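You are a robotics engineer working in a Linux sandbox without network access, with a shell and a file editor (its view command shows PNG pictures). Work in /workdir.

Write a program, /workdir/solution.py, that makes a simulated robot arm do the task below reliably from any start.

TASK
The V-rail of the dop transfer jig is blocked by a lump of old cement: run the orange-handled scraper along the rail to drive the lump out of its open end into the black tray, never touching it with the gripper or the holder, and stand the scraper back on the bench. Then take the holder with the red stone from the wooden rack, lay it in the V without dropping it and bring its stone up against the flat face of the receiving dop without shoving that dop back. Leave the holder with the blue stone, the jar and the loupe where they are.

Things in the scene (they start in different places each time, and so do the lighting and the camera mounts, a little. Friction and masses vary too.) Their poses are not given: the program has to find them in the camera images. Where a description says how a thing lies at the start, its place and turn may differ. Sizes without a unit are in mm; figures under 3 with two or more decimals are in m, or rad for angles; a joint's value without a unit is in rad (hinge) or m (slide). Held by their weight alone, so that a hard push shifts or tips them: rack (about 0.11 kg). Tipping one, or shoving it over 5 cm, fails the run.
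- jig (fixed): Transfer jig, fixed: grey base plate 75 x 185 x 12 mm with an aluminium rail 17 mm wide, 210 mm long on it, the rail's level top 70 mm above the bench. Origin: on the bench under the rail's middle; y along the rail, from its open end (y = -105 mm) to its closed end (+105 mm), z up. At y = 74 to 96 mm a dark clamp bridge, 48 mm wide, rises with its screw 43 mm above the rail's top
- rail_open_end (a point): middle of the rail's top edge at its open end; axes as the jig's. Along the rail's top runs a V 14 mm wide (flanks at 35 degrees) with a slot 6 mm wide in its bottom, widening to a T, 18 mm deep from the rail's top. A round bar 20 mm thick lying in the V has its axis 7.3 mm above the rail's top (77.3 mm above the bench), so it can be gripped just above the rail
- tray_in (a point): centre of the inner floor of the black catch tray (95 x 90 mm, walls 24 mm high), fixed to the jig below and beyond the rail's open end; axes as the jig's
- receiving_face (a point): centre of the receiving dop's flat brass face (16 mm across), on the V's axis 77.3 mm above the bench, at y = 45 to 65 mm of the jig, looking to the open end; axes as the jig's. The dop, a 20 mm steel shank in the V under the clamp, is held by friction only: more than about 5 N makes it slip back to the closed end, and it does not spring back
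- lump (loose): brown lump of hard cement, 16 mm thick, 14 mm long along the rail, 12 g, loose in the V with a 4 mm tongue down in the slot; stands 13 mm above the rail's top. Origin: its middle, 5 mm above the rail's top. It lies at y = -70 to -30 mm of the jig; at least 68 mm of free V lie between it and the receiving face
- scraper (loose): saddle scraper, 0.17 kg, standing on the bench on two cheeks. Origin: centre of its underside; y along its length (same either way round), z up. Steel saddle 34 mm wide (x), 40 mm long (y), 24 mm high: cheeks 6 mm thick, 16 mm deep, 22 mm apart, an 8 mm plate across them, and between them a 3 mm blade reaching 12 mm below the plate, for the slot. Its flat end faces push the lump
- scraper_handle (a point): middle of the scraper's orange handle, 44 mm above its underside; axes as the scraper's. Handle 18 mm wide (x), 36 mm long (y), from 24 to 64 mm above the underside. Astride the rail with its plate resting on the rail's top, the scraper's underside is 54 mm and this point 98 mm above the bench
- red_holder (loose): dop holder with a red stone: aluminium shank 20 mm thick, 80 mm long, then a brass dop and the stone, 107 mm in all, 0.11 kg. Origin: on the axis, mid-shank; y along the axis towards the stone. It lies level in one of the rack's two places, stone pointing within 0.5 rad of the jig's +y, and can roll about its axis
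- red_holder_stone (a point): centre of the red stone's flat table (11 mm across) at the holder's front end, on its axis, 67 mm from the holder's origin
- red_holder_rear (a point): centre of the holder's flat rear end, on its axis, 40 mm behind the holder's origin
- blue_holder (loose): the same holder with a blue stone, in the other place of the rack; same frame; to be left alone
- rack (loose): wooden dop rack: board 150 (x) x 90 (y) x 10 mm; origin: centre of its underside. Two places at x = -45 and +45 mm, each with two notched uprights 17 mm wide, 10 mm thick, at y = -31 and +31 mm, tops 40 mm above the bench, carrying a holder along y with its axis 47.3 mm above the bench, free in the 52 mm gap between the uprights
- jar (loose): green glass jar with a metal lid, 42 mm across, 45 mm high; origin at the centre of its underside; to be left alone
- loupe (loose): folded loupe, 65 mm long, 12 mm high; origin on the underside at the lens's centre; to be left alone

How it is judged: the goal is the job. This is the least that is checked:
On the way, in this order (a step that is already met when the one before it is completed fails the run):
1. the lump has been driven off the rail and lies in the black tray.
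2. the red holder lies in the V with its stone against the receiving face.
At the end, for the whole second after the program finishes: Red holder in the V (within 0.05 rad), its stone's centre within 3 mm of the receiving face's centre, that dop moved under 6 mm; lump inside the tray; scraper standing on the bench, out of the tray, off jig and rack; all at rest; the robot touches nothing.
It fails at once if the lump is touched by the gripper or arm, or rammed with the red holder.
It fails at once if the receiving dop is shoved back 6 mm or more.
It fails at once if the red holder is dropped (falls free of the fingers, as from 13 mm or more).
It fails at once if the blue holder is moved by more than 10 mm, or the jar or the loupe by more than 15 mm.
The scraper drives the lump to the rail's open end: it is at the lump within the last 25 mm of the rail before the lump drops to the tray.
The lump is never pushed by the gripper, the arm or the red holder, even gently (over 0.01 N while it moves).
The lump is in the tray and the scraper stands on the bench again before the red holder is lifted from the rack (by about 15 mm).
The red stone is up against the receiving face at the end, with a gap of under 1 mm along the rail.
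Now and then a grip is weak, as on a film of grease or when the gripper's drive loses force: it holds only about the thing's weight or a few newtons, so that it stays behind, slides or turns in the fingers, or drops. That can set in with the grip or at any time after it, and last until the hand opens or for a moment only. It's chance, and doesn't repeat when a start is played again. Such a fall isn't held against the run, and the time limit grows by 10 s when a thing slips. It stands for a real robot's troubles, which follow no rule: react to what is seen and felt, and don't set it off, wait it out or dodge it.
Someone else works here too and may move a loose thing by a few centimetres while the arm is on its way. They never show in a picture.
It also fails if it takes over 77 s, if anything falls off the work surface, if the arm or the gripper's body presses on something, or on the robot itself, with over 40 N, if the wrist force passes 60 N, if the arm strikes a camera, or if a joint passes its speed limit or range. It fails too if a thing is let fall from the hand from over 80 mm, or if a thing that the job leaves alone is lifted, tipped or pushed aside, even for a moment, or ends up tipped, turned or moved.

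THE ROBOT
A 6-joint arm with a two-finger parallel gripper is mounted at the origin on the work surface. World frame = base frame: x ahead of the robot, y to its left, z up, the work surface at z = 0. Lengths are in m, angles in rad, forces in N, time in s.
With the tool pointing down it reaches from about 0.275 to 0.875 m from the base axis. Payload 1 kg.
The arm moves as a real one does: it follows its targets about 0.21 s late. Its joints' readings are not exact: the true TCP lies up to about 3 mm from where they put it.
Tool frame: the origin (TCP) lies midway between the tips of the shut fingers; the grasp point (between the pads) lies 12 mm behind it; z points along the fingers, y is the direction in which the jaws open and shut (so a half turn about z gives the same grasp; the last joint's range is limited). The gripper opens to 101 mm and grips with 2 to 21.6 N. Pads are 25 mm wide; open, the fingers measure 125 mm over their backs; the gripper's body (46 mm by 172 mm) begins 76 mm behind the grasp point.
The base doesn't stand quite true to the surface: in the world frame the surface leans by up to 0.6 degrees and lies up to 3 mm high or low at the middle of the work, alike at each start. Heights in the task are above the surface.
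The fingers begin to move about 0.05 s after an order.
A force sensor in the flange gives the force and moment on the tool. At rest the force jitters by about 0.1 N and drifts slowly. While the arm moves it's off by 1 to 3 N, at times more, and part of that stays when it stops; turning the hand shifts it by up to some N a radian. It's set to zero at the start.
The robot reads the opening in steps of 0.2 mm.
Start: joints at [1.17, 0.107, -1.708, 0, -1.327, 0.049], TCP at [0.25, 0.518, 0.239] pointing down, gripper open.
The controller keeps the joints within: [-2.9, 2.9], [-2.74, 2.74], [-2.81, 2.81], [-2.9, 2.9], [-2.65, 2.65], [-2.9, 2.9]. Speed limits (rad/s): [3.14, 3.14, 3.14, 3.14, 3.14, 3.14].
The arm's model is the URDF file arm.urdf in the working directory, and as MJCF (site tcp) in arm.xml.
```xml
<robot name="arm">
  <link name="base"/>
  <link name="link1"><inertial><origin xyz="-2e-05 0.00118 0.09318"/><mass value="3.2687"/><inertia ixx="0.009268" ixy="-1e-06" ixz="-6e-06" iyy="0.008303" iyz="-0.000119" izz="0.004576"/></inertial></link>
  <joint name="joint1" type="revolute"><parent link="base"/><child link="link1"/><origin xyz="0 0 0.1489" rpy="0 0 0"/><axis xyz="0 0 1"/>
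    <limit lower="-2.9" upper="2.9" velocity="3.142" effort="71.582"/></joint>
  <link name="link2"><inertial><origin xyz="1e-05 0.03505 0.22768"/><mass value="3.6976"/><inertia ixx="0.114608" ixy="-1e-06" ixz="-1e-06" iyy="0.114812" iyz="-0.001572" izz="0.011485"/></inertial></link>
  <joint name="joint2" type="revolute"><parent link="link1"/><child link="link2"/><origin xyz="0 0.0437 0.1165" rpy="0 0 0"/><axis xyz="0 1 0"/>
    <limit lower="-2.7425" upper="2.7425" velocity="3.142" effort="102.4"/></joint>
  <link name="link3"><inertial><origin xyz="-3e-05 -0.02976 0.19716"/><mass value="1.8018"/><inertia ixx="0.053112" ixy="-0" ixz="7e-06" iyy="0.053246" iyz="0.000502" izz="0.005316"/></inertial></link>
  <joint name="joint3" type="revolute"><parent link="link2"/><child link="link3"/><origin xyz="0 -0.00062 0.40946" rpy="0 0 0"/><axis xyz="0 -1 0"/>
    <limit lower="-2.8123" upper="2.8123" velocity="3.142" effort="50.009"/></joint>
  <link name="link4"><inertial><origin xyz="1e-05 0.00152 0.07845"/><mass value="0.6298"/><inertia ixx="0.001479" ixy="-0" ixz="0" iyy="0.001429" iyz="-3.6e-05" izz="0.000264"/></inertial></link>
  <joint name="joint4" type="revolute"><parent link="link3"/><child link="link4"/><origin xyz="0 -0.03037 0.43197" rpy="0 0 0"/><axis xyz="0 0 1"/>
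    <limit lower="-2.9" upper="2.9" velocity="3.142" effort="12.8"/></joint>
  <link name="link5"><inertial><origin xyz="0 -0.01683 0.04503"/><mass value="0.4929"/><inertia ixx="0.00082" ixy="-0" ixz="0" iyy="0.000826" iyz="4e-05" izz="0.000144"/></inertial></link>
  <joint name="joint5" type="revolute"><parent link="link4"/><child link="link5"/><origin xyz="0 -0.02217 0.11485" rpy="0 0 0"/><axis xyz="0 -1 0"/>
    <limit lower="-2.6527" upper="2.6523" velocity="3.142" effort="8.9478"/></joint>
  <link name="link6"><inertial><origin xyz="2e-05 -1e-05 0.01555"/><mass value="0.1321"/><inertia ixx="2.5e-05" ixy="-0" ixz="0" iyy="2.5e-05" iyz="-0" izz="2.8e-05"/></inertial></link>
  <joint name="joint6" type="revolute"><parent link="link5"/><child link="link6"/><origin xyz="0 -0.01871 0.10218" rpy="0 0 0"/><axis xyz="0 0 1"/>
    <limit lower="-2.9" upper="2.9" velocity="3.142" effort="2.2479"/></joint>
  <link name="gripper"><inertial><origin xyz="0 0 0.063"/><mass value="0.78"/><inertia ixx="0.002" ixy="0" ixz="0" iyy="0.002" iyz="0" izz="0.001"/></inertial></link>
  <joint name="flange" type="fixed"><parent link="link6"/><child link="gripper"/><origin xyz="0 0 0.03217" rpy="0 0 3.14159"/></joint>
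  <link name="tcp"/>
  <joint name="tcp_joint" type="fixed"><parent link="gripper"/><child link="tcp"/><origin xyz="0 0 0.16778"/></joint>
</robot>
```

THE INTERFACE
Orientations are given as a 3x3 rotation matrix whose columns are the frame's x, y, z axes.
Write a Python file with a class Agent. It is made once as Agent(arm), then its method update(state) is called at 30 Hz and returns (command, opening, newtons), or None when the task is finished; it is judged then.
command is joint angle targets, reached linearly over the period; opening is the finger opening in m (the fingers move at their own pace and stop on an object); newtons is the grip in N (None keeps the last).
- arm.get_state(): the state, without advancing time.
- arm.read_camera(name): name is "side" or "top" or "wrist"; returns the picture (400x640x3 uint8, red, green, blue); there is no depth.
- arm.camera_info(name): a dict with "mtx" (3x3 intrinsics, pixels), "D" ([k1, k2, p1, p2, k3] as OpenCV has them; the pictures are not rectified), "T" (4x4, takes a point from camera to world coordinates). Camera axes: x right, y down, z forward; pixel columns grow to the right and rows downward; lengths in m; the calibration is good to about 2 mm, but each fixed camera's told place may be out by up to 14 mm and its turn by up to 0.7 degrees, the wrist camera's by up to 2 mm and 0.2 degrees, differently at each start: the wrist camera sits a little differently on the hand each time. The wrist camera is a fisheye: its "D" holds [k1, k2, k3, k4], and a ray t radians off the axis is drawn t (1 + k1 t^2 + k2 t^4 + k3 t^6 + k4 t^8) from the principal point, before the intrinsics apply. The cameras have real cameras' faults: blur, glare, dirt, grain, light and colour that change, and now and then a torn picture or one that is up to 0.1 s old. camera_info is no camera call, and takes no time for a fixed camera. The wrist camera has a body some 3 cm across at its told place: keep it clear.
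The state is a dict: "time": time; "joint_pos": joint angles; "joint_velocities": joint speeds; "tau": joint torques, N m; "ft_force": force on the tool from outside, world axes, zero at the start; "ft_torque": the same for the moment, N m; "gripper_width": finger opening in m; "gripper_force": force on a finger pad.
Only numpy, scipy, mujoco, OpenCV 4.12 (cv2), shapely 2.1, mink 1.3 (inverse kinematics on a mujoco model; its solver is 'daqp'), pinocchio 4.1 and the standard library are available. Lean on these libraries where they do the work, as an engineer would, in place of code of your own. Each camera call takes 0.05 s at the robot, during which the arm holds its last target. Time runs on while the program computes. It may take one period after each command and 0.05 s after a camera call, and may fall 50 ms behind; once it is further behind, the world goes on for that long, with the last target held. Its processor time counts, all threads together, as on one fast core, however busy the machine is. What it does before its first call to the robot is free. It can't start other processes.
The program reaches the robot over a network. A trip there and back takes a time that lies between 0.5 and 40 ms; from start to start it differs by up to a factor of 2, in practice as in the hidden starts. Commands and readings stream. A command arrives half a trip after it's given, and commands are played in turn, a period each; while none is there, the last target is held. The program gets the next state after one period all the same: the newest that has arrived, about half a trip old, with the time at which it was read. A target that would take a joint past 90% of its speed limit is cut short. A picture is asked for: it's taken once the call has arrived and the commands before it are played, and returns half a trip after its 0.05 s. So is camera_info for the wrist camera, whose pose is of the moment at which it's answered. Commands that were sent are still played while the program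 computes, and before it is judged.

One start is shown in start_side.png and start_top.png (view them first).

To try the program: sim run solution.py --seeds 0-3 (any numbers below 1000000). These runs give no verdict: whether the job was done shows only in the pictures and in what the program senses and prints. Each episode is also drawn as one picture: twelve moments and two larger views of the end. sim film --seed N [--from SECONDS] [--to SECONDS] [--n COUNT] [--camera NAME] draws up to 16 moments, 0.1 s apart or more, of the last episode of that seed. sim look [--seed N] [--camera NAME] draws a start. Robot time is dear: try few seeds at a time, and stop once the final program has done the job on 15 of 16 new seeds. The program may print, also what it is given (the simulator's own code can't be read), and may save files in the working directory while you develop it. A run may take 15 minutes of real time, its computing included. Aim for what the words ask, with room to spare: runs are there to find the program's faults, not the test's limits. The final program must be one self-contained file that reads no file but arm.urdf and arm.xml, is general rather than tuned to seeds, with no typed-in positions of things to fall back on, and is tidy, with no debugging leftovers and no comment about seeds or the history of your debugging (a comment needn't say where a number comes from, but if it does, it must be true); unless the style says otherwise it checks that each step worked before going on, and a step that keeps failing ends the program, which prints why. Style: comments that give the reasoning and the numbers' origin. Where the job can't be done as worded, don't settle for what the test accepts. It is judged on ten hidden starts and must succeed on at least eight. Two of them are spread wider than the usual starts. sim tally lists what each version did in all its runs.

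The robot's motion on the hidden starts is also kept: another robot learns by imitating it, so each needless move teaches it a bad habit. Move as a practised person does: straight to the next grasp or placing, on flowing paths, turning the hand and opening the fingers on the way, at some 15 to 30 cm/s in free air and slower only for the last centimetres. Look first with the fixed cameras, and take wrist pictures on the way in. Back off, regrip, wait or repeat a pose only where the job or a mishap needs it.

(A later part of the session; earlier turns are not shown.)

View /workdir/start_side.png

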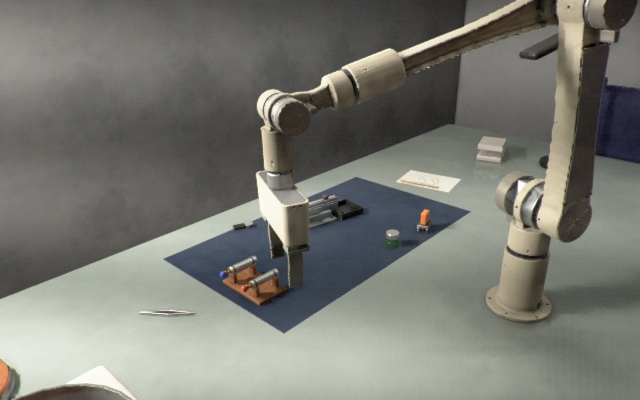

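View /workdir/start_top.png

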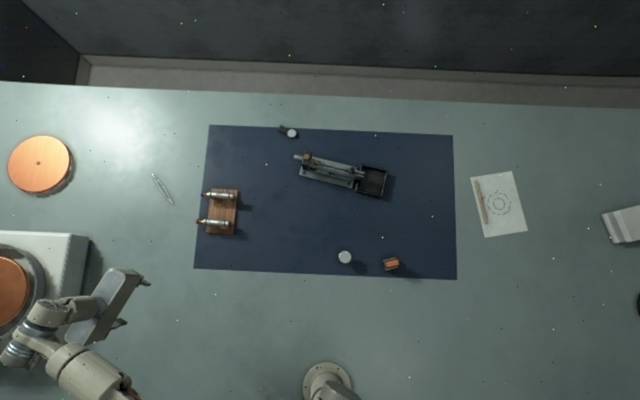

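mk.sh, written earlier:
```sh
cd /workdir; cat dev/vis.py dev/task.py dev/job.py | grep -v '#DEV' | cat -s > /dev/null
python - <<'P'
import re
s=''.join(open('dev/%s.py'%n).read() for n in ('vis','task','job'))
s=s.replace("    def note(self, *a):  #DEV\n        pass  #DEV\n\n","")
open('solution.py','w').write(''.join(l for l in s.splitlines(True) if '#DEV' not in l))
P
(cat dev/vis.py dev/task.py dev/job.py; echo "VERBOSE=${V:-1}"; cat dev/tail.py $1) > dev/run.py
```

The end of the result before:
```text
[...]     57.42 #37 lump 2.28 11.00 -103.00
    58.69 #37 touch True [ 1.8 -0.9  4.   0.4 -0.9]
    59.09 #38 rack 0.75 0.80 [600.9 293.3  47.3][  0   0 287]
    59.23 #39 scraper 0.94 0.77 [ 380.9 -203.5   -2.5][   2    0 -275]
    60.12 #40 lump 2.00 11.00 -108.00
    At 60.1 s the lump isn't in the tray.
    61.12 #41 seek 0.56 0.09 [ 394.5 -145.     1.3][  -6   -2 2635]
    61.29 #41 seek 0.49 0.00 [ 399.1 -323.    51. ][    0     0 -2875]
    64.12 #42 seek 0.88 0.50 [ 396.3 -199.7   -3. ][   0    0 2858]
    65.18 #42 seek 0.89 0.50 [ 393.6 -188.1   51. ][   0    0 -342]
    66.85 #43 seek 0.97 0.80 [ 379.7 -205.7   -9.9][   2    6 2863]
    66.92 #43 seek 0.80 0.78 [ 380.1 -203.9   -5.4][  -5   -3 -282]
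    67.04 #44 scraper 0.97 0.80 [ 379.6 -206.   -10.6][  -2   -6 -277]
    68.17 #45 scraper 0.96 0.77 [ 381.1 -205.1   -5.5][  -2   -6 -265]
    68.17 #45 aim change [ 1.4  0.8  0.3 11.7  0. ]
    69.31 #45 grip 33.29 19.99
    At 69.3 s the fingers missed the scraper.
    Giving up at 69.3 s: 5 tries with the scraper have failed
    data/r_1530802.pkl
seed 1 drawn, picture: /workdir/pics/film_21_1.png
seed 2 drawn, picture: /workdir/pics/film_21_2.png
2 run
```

```bash
cd /workdir; python dev/show.py data/r_1530802.pkl 4 5 6 8 9 11 12 14 16; python - <<'E'
import pickle,numpy as np
np.set_printoptions(precision=1,suppress=True,linewidth=200)
P,L,N=pickle.load(open('data/r_1530802.pkl','rb'))
for st,t,h,o,g in L[::2]:
    if 6.9<st['time']<7.8 or 17<st['time']<18.7: print('%.2f'%st['time'],t*1e3,h*1e3,st['ft_force'],'%.1f %.1f'%(st['gripper_width']*1e3,st['gripper_force']))
E
```

View /workdir/m.png

```text
6.92 [ 418.3 -209.    25.8 -248.1    0. ] [ 417.7 -208.9   31.6 -248.5    0.4] [ 0.1 -0.   0.3] 48.0 0.0
6.98 [ 418.3 -209.    25.8 -248.1    0. ] [ 417.7 -208.8   28.8 -248.4    0.4] [ 0.1 -0.1  0.3] 48.0 0.0
7.05 [ 418.3 -209.    25.8 -248.1    0. ] [ 418.1 -208.9   27.5 -248.2    0.1] [-0.2 -0.3  0.1] 48.0 0.0
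7.12 [ 418.3 -209.    25.8 -248.1    0. ] [ 418.5 -209.1   27.  -248.1   -0.1] [-0.1 -0.1  0.2] 43.1 0.0
7.18 [ 418.3 -209.    25.8 -248.1    0. ] [ 418.7 -209.2   26.7 -248.    -0.2] [-0.5  0.1  0.6] 34.8 0.0
7.25 [ 418.3 -209.    25.8 -248.1    0. ] [ 418.7 -209.1   26.4 -248.    -0.2] [-0.8  0.1 -0. ] 25.6 0.0
7.32 [ 418.3 -209.    25.8 -248.1    0. ] [ 418.6 -209.1   26.3 -247.8   -0.2] [-1.1 -0.  -0.1] 18.0 19.9
7.38 [ 418.3 -209.    25.9 -248.1    0. ] [ 418.6 -209.1   26.3 -247.9   -0.2] [-0.2  0.2  0.6] 18.0 19.9
7.52 [ 418.3 -209.    28.2 -248.1    0. ] [ 418.6 -209.1   26.3 -247.9   -0.2] [-0.7  0.3  1. ] 18.0 19.9
7.58 [ 418.3 -209.    35.9 -248.1    0. ] [ 418.6 -209.1   26.3 -247.9   -0.2] [-0.5  0.6  1.2] 18.0 19.9
7.65 [ 418.3 -209.    49.9 -248.1    0. ] [ 418.6 -209.1   26.3 -247.9   -0.2] [-0.4 -0.1  0. ] 18.0 19.9
7.72 [ 418.3 -209.    67.8 -248.1    0. ] [ 416.6 -208.1   26.8 -248.4    1.1] [ 0.8 -0.1 -3.2] 18.0 19.9
7.78 [ 418.3 -209.    86.4 -248.1    0. ] [ 413.3 -206.6   31.  -248.6    2.7] [-1.4  0.2 -4.1] 18.0 19.9
17.04 [ 418.7 -209.8   60.  -249.3    0. ] [ 422.5 -206.7  100.5 -249.7   -1.2] [-0.2 -0.4 -0.4] 18.0 20.0
17.11 [ 418.7 -209.8   48.2 -249.3    0. ] [ 421.1 -208.3   90.8 -249.6   -0.8] [ 0.2  0.2 -1.1] 18.0 20.0
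17.18 [ 418.7 -209.8   38.2 -249.3    0. ] [ 419.6 -208.7   79.4 -249.4   -0. ] [-0.8 -0.7 -1.5] 18.0 20.0
17.24 [ 418.7 -209.8   31.9 -249.3    0. ] [ 418.8 -209.    67.8 -249.2    0.3] [ 0.1  0.2 -1.3] 18.0 20.0
17.31 [ 418.7 -209.8   29.5 -249.3    0. ] [ 418.6 -209.2   56.6 -249.1    0.3] [ 0.   0.3 -1.3] 18.0 20.0
17.38 [ 418.7 -209.8   29.2 -249.3    0. ] [ 418.  -209.1   46.5 -249.     0.6] [-0.   0.7 -1.9] 18.0 20.0
17.44 [ 418.7 -209.8   29.1 -249.3    0. ] [ 417.3 -208.9   38.6 -249.1    0.9] [-0.3 -0.1 -3.2] 18.0 20.0
17.51 [ 418.7 -209.8   28.2 -249.3    0. ] [ 417.4 -209.    33.9 -249.1    0.8] [ 0.1  0.1 -2.4] 18.0 20.0
17.57 [ 418.7 -209.8   26.7 -249.3    0. ] [ 418.3 -209.4   32.  -249.     0.3] [ 0.1  0.2 -1.8] 18.0 20.0
17.64 [ 418.7 -209.8   25.  -249.3    0. ] [ 419.4 -209.9   31.1 -249.    -0.2] [-0.2 -0.1 -1.5] 18.0 20.0
17.71 [ 418.7 -209.8   23.4 -249.3    0. ] [ 419.8 -210.1   30.1 -249.    -0.3] [ 0.3 -0.6 -1.5] 18.0 20.0
17.77 [ 418.7 -209.8   21.7 -249.3    0. ] [ 419.6 -210.1   28.5 -249.1   -0.3] [-0.3 -0.2 -1.3] 18.0 20.0
17.84 [ 418.7 -209.8   20.  -249.3    0. ] [ 419.3 -210.    26.7 -249.1   -0.2] [ 0.   0.1 -1.2] 18.0 20.0
17.91 [ 418.7 -209.8   18.4 -249.3    0. ] [ 420.  -210.3   26.4 -248.8   -0.7] [-1.2  0.1  1.2] 18.0 20.0
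17.98 [ 420.2 -210.4   26.3 -248.8   -0.5] [ 420.4 -210.5   26.3 -248.7   -0.7] [-1.7  1.1  8.5] 18.0 20.0
18.04 [ 420.2 -210.4   26.3 -248.8   -0.5] [ 421.9 -211.2   26.1 -248.7   -1.2] [-1.7  0.7  5.8] 19.5 3.0
18.11 [ 420.2 -210.4   26.4 -248.8   -0.5] [ 424.8 -212.1   26.3 -248.4   -2.4] [2.4 0.1 2.1] 26.7 1.0
18.24 [ 420.2 -210.4   28.7 -248.8   -0.5] [ 421.5 -211.    26.2 -248.5   -1. ] [1.1 0.7 2.9] 44.2 1.3
18.31 [ 420.2 -210.4   36.5 -248.8   -0.5] [ 421.2 -211.1   26.2 -248.8   -1. ] [1.  0.2 1.8] 47.1 0.8
18.43 [ 420.3 -210.1   50.4 -248.5   -0.5] [ 417.7 -209.4   26.7 -249.3    0.8] [ 0.   0.2 -0.4] 48.0 0.0
18.50 [ 421.1 -208.    68.3 -246.3   -0.5] [ 417.7 -209.4   29.9 -249.2    0.7] [ 0.2  1.1 -1.2] 48.0 0.0
18.57 [ 423.  -202.6   87.  -240.7   -0.5] [ 417.7 -209.5   35.3 -249.5    0.7] [ 0.5  0.6 -1.7] 48.0 0.0
18.63 [ 426.2 -193.3  105.4 -231.    -0.5] [ 416.5 -208.5   44.3 -249.6    1.2] [-0.3 -0.1 -2.1] 48.0 0.0
```

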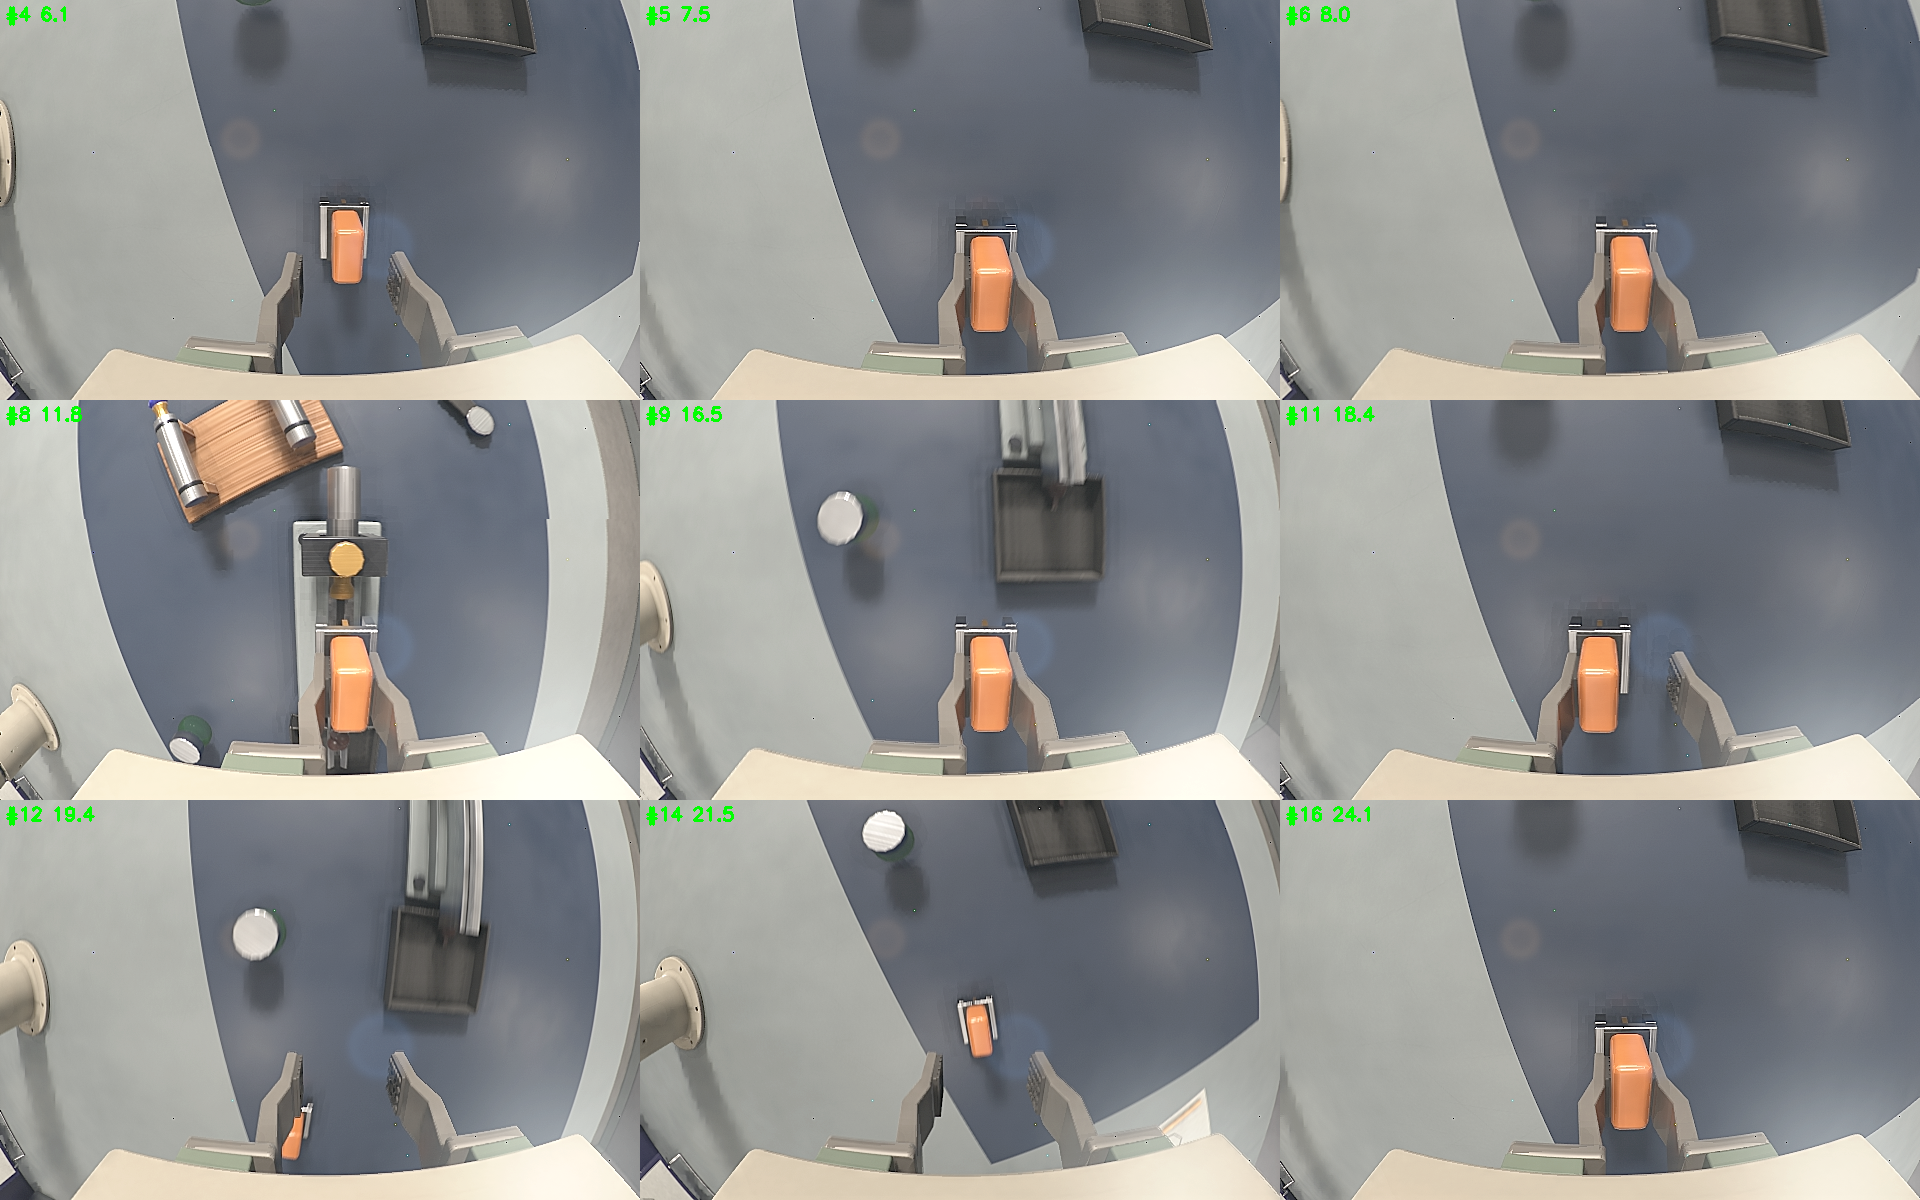

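```bash
cd /workdir; cat > dev/a6.py <<'E'
from lib import *
ims=[]
for f,ks in (('data/r_1530802.pkl',(9,10,12,20,23)),('data/r_1526241.pkl',(8,9)),('data/r_1488765.pkl',(9,10,11))):
  P,L,N=load(f)
  for k in ks:
    p=P[k]; v=mk(p); x,y=np.meshgrid(np.arange(-60,60,.4)*MM,np.arange(-80,-200,-.4)*MM); im=v.sample(v.project(apply(p['jig'],np.stack([x,y,x*0+.012],-1))))
    b=cv2.GaussianBlur(im,(0,0),5); r=b[...,0]-b[...,1]; r2=(b[...,0]-b[...,1])/(b.mean(2)+10)
    ims.append(np.vstack([(im[...,::-1]*2.2).clip(0,255),np.dstack([(128+(r-np.median(r))*15).clip(0,255)]*3)]).astype('u1'))
sheet(ims,5)
E
python dev/a6.py
```

View /workdir/m.png

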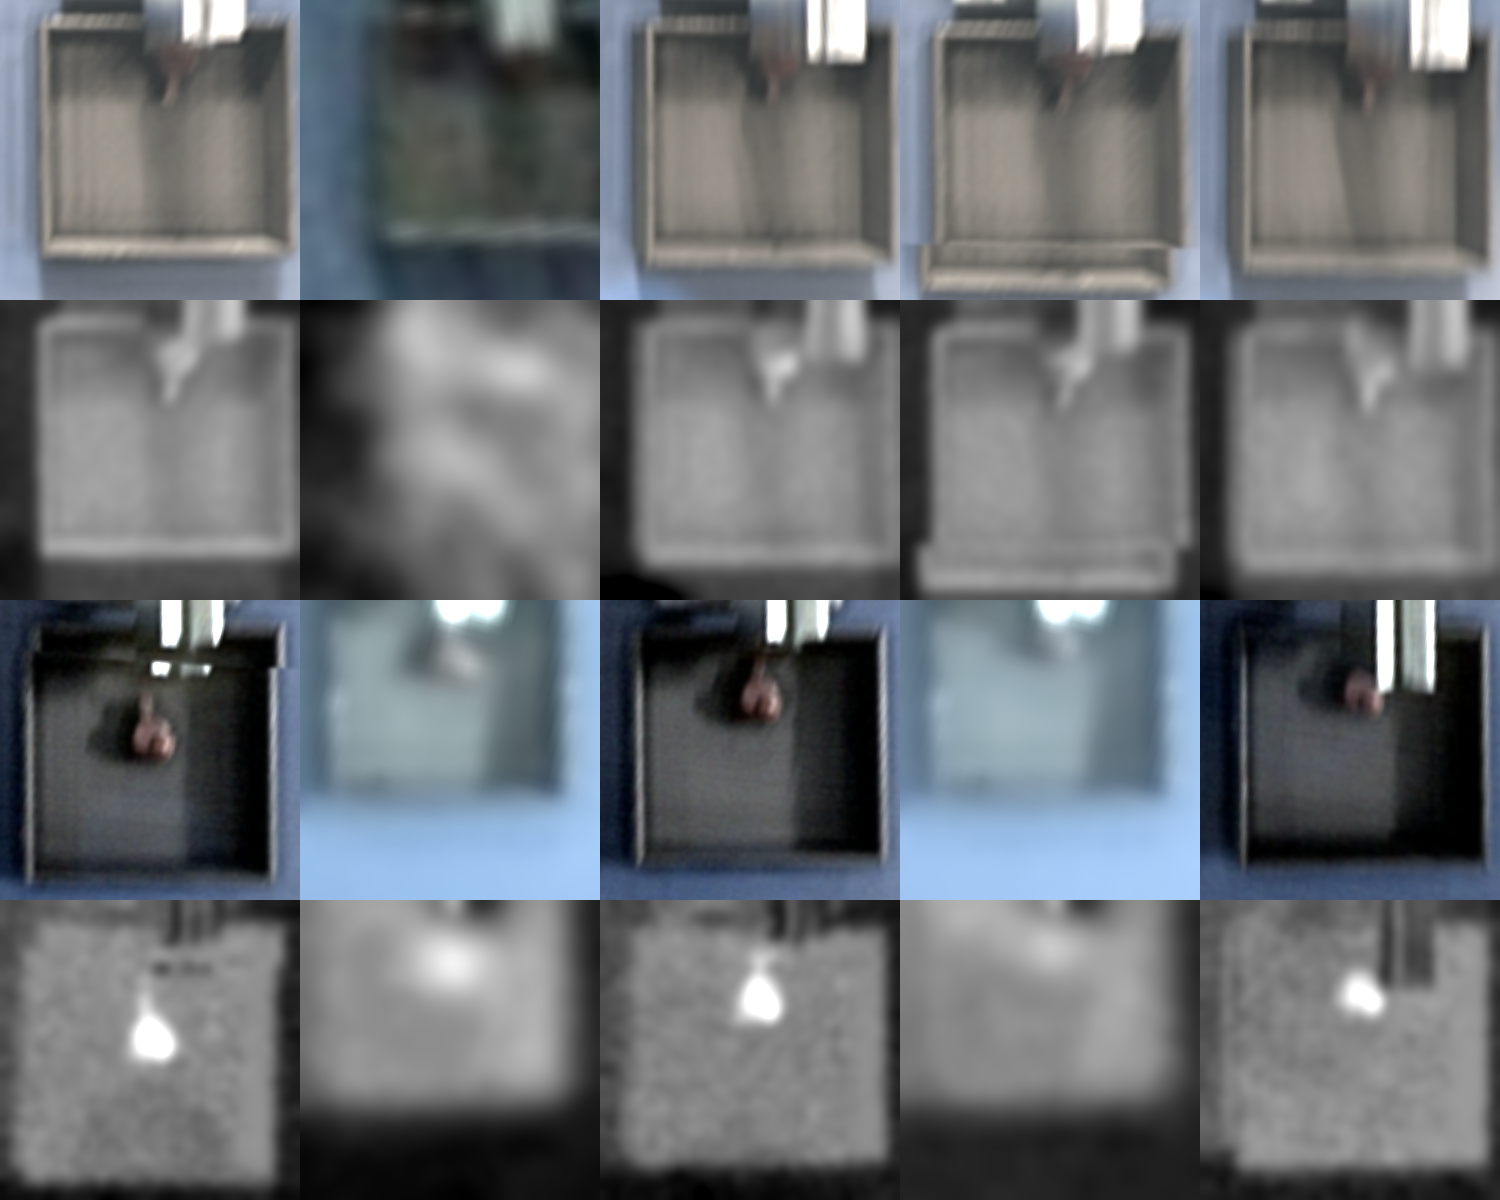

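```bash
cd /workdir; cat > dev/ed.py <<'E'
def edit(f,*pairs):
    s=open(f).read()
    for p in pairs:
        if len(p)==2:
            a,b=p; assert s.count(a)==1,(s.count(a),a); s=s.replace(a,b)
        else:
            a,e,b=p; assert s.count(a)==1,(s.count(a),a); i=s.index(a); j=s.index(e,i); s=s[:i]+b+s[j:]
    open(f,'w').write(s)
E
python - <<'E'
import sys; sys.path.insert(0,'dev'); from ed import edit
edit('dev/vis.py',
('''`level` is the height of its most telling
    features in its own frame; the `plain` parts are painted and hide, but give no edges."""''','''`anchor` is the place of its most telling
    features in its own frame; the `plain` parts are painted and hide, but give no edges."""'''),
("parts, level, plain","parts, anchor, plain"),("self.level = level","self.anchor = np.array(anchor) * MM"),
("Model(holder_parts(RED), 0, board","Model(holder_parts(RED), (0, 0, 0), board"),
("upright=True)], RAIL_TOP,","upright=True)], (0, 0, 70),"),
("Model(dop_parts(), 0,","Model(dop_parts(), (0, 0, 0),"),("                60 * MM, spacing","                (0, 0, 60), spacing"),
("HOLDER = Model(holder_parts(RED), 0)","HOLDER = Model(holder_parts(RED), (0, 61, 0))"),
("centre = apply(rest, (0, 0, model.level))","centre = apply(rest, model.anchor)"))
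edit('dev/task.py',("/ 8000","/ 16000"),
("def richest(","# ------",'''def richest(view, frame, xs, ys, z, size, measure, blockers=(), cell=1):
    """Scans a level grid (mm, in `frame`) for the patch of `size` cells where `measure` of the
    colours is highest. Returns by how much it stands out there, and that point in the frame."""
    x, y = np.meshgrid(np.arange(*xs, cell) * MM, np.arange(*ys, cell) * MM)
    points = np.stack([x, y, np.full(x.shape, z)], -1)
    values = measure(view.sample(view.project(apply(frame, points))))
    coarse = apply(frame, points[::2, ::2])
    seen = view.shows(coarse.reshape(-1, 3), blockers).reshape(coarse.shape[:2])
    seen = seen.repeat(2, 0).repeat(2, 1)[:x.shape[0], :x.shape[1]]
    usual = np.median(values[seen]) if seen.any() else 0.0
    means = cv2.blur((values - usual) * seen, size, borderType=cv2.BORDER_CONSTANT)
    return means.max(), points.reshape(-1, 3)[means.argmax()]


def brassiness(colours):
    return colours @ HUES[BRASS]


def brownness(colours):
    """Red beyond what the surroundings have for so much green, whatever the light and shade."""
    red, green = colours[..., 0], colours[..., 1]
    return red - green * np.median((red + 1) / (green + 1))


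def redness(colours):
    """High for the stone only: wood, brass and the handle have more green than blue."""
    red, green, blue = np.moveaxis(colours, -1, 0)
    return (red - green - 1.5 * np.maximum(green - blue, 0)) / (red + 30)


def spot(view, model, rest, yaws, reach):
    """`search` for a loose thing in a wrist picture. The holder's grey shank has no telling look
    of its own, so its stone is found first and the rest is turned about that."""
    if model is not HOLDER:
        return (yield from search(view, model, rest, yaws, reach, 3 * MM + reach / 100))
    span = (-reach / MM, reach / MM)
    red, place = richest(view, shift(*apply(rest, model.anchor)), span, span, 0, (4, 4), redness, cell=2 + reach // 0.2)
    if red < 0.15:
        return 0.0, rest
    yield
    ground = WOOD if abs(rest[2, 3] - RACK_AXIS) < 12 * MM else MAT
    return (yield from search(view, model, shift(*place) @ rest, yaws, 2 * MM, 2 * MM, ground))


'''))
edit('dev/job.py',
("shift(z=32 * MM) @ DOWN, 32 * MM","shift(z=36 * MM) @ DOWN, 28 * MM"),
("# The pads take the middle of the handle. The camera's side of the hand faces the jig's\n        # closed end throughout,","# The pads take the handle with their tips 12 mm above the saddle. The camera's side of the hand\n        # faces the jig's closed end throughout,"),
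("shift(0, 5 * MM, -6 * MM) @ DOWN, 16 * MM","shift(0, 5 * MM, -6.5 * MM) @ DOWN, 17 * MM"),
("V_AXIS)], 0.3)","V_AXIS)], 0.2)"),
('''            rich, _, y = richest(view, jig, (-4, 5), (25, 85), V_AXIS + 3 * MM, (9, 14), HUES[BRASS], blockers)''','''            rich, (_, y, _) = richest(view, jig, (-4, 5), (25, 85), V_AXIS + 3 * MM, (9, 14), brassiness, blockers)'''),
("        ground = WOOD if thing","    def sight_held",'''        match, guess = yield from spot(view, thing.model, thing.pose, np.arange(-0.6, 0.7, 0.15), 70 * MM)
        yield
        # The scraper is too small to tell its distance to better than its known height does.
        leeway = 0.001 if thing is self.scraper else 0.006
        quality, T = fit(view, thing.model, guess, (0.005, 0.005, leeway, 0.004, 0.002, 0.1))
        self.note(thing.name, match, quality, T)  #DEV
        if match < thing.least_match or quality < 0.4:
            return False
        heights.append(T[2, 3])
        T[2, 3] = np.median(heights)
        thing.pose = T
        return True

'''),
("        spread = (3e-4, 0.006, 0.006, 0.1","    def on_rail",'''        quality, T = fit(view, model, expected, (3e-4, 0.004, 0.004, 0.005, 0.002, 0.002))
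        strayed = np.linalg.norm(np.subtract(*(view.project(apply(P, model.points)) for P in (T, expected))), axis=1).mean()
        self.note('held', quality, strayed, self.held.grasp @ inv(view.tool) @ T)  #DEV
        if strayed < 2.0 and quality > self.grip_quality - 0.15:
            return
        results = []
        for drop in np.arange(0, self.held.top - 4 * MM, 7 * MM):
            for pitch in (-0.5, -0.25, 0, 0.25, 0.5):
                guess = view.tool @ pose(rotvec=(0, pitch, 0)) @ shift(z=drop) @ self.in_hand
                results.append(fit(view, model, guess, (3e-4, 0.006, 0.006, 0.1, 0.002, 0.002), 8.0))
                if len(results) % 3 == 0:
                    yield
        quality, T = best(results)
        change = offset(expected, T)
        self.note('slid?', quality, change * 1e3)  #DEV
        if quality > self.grip_quality - 0.2 and (np.linalg.norm(change[:3]) > 4 * MM or abs(change[3]) > 0.1):
            self.in_hand, self.slid = inv(view.tool) @ T, True

    def sight_lump(self, view):
        """Brown is the only red there is in the black tray."""
        carried = [(self.held.model, view.tool @ self.in_hand)] if self.held else []
        brown, place = richest(view, self.jig, (-43, 44), (TRAY_Y[0] + 4, TRAY_Y[1] - 4), 10 * MM, (9, 9), brownness, carried)
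        self.note('lump', brown, place * 1e3)  #DEV
        self.lump_in_tray |= brown > 3

'''),
("(0.003, 0.004, 0.0015, 0.005, 0.002, 0.003)","(0.003, 0.004, 0.003, 0.005, 0.002, 0.003)"),
("front ends 6 mm past","front ends 12 mm past"),("RAIL_END - 6 * MM + SCRAPER_HALF - self.held_y(), 0.09, 0.4","RAIL_END - 12 * MM + SCRAPER_HALF - self.held_y(), 0.10, 0.3"),
("[1] > RAIL_END - 20 * MM","[1] > RAIL_END - 45 * MM"),
("        if not (yield from self.sight_thing(self.scraper, self.wrist_view(), []))","    def pass_by",'''        view = self.wrist_view()
        if not (yield from self.sight_thing(self.scraper, view, [])) or not self.is_parked():
            raise Mishap("the scraper isn't standing on the bench")
        self.sight_lump(view)
        if not self.lump_in_tray:
            yield from self.pass_by(-0.19)
            view = self.wrist_view()
            self.sight_lump(view)
        if not self.lump_in_tray:
            if richest(view, self.jig, (-5, 6), (-112, 30), RAIL_TOP + 7 * MM, (9, 9), brownness)[0] > 8:
                self.scraped = False
                raise Mishap("the lump is still on the rail")
            print("The rail is clear, but the lump doesn't show in the tray: the rail's end may hide it.")

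'''),
("        elif not (yield from self.seek(","    def job",'''        elif not (yield from self.seek(thing, 0.13)):
            # From higher up, and with the camera rather than the fingers over the place.
            self.motion.move(at_height(hand_at(tool_pose(self.motion.goal) @ shift(-80 * MM)), 0.28))
            yield from self.within(4 * MM)
            if not (yield from self.seek(thing, 0.25)):
                raise Mishap(f"the {thing.name} is nowhere to be seen")

    def seek(self, thing, reach):
        """Looks around where the thing was lost; it may lie any way round, in any way it can rest."""
        view, results = self.wrist_view(), []
        for rest in thing.rests:
            match, T = yield from spot(view, thing.model, shift(*thing.pose[:2, 3], self.jig[2, 3]) @ rest,
                                       np.arange(-np.pi, np.pi, 0.2), reach)
            quality, T = fit(view, thing.model, T, (0.01, 0.01, 0.008, 0.03, 0.03, 0.1), 8.0)
            self.note('seek', match, quality, T)  #DEV
            if match > thing.least_match and quality > 0.4:
                results.append((match + quality, T))
        if results:
            thing.pose = best(results)[1]
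        return bool(results)

'''),
('''        yield from self.rise()
        self.motion.move(at_height(hand, self.motion.goal[2]))''','''        yield from self.rise()
        self.motion.move(at_height(hand, TRAVEL_HEIGHT))'''),
('''                    yield from self.sight_jig(self.wrist_view(), afresh=True)
''','''                    view = self.wrist_view()
                    yield from self.sight_jig(view, afresh=True)
                    self.note('empty', richest(view, self.jig, (-43, 44), (TRAY_Y[0] + 4, TRAY_Y[1] - 4), 10 * MM, (9, 9), brownness)[0], richest(view, self.jig, (-5, 6), (-112, 30), RAIL_TOP + 7 * MM, (9, 9), brownness)[0])  #DEV
'''),
)
E
sh dev/mk.sh; cat > dev/a7.py <<'E'
from lib import *
def run(g):
    try:
        while 1: next(g)
    except StopIteration as e: return e.value
P,L,N=load('data/r_1526241.pkl')
import time
for k in (11,12,13,19):
    v=mk(P[k]); t=time.process_time(); s,T=run(spot(v,HOLDER,shift(.45,.37,.047)@turn(.3),np.arange(-.6,.7,.15),.07)); print(s,fm(T),time.process_time()-t); q,T=fit(v,HOLDER,T,(0.005, 0.005, .006, 0.004, 0.002, 0.1)); print('  ',q,fm(T))
for z in (.01,.025,.047,.077):
    t=time.process_time(); s,T=run(spot(v,HOLDER,shift(.45,.37,z),np.arange(-3.14,3.14,.2),.13));q,T=fit(v,HOLDER,T,(0.01, 0.01, 0.008, 0.03, 0.03, 0.1),8); print(s,q,fm(T),time.process_time()-t)
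P,L,N=load('data/r_1530802.pkl')
for k in (1,9,11,12,20,23): print(k,richest(mk(P[k]),P[k if k>1 else 2]['jig'], (-43, 44), (TRAY_Y[0] + 4, TRAY_Y[1] - 4), 10 * MM, (9, 9), brownness)[0])
E
python dev/a7.py
```

```text
0.48205262422561646 [427.5 347.   47. ][  0   0 100] 0.07782200500000003
   0.5923274846520362 [428.3 348.2  44.7][  0   0 128]
0.43525367975234985 [427.5 345.6  47. ][ 0  0 50] 0.06416049899999998
   0.6756884793658285 [428.5 347.9  44. ][  0   0 126]
0.4326958656311035 [427.5 345.4  47. ][ 0  0 50] 0.0639671289999999
   0.6687763944267813 [428.6 347.9  43.7][  0   0 127]
0.4821363687515259 [427.6 347.2  47. ][  0   0 100] 0.053572299000000045
   0.6937454548207925 [428.2 347.3  41.2][  0   0 128]
0.6401735544204712 0.16295188748774783 [424.8 466.5  14.4][   0    0 3098] 0.11776221700000011
0.6279903650283813 0.16126646822997245 [422.1 469.9  38.5][   4    0 3117] 0.14061103200000002
0.48734933137893677 0.2261587040547798 [421.6 472.4  58.1][   4    0 3105] 0.12905611299999986
0.5003666877746582 0.21101064087126095 [418.3 472.8  65.9][  -43     0 -3135] 0.1184837019999998
1 1.6363839
9 3.0254536
11 0.8077807
12 4.20136
20 3.2946603
23 2.5626886
```

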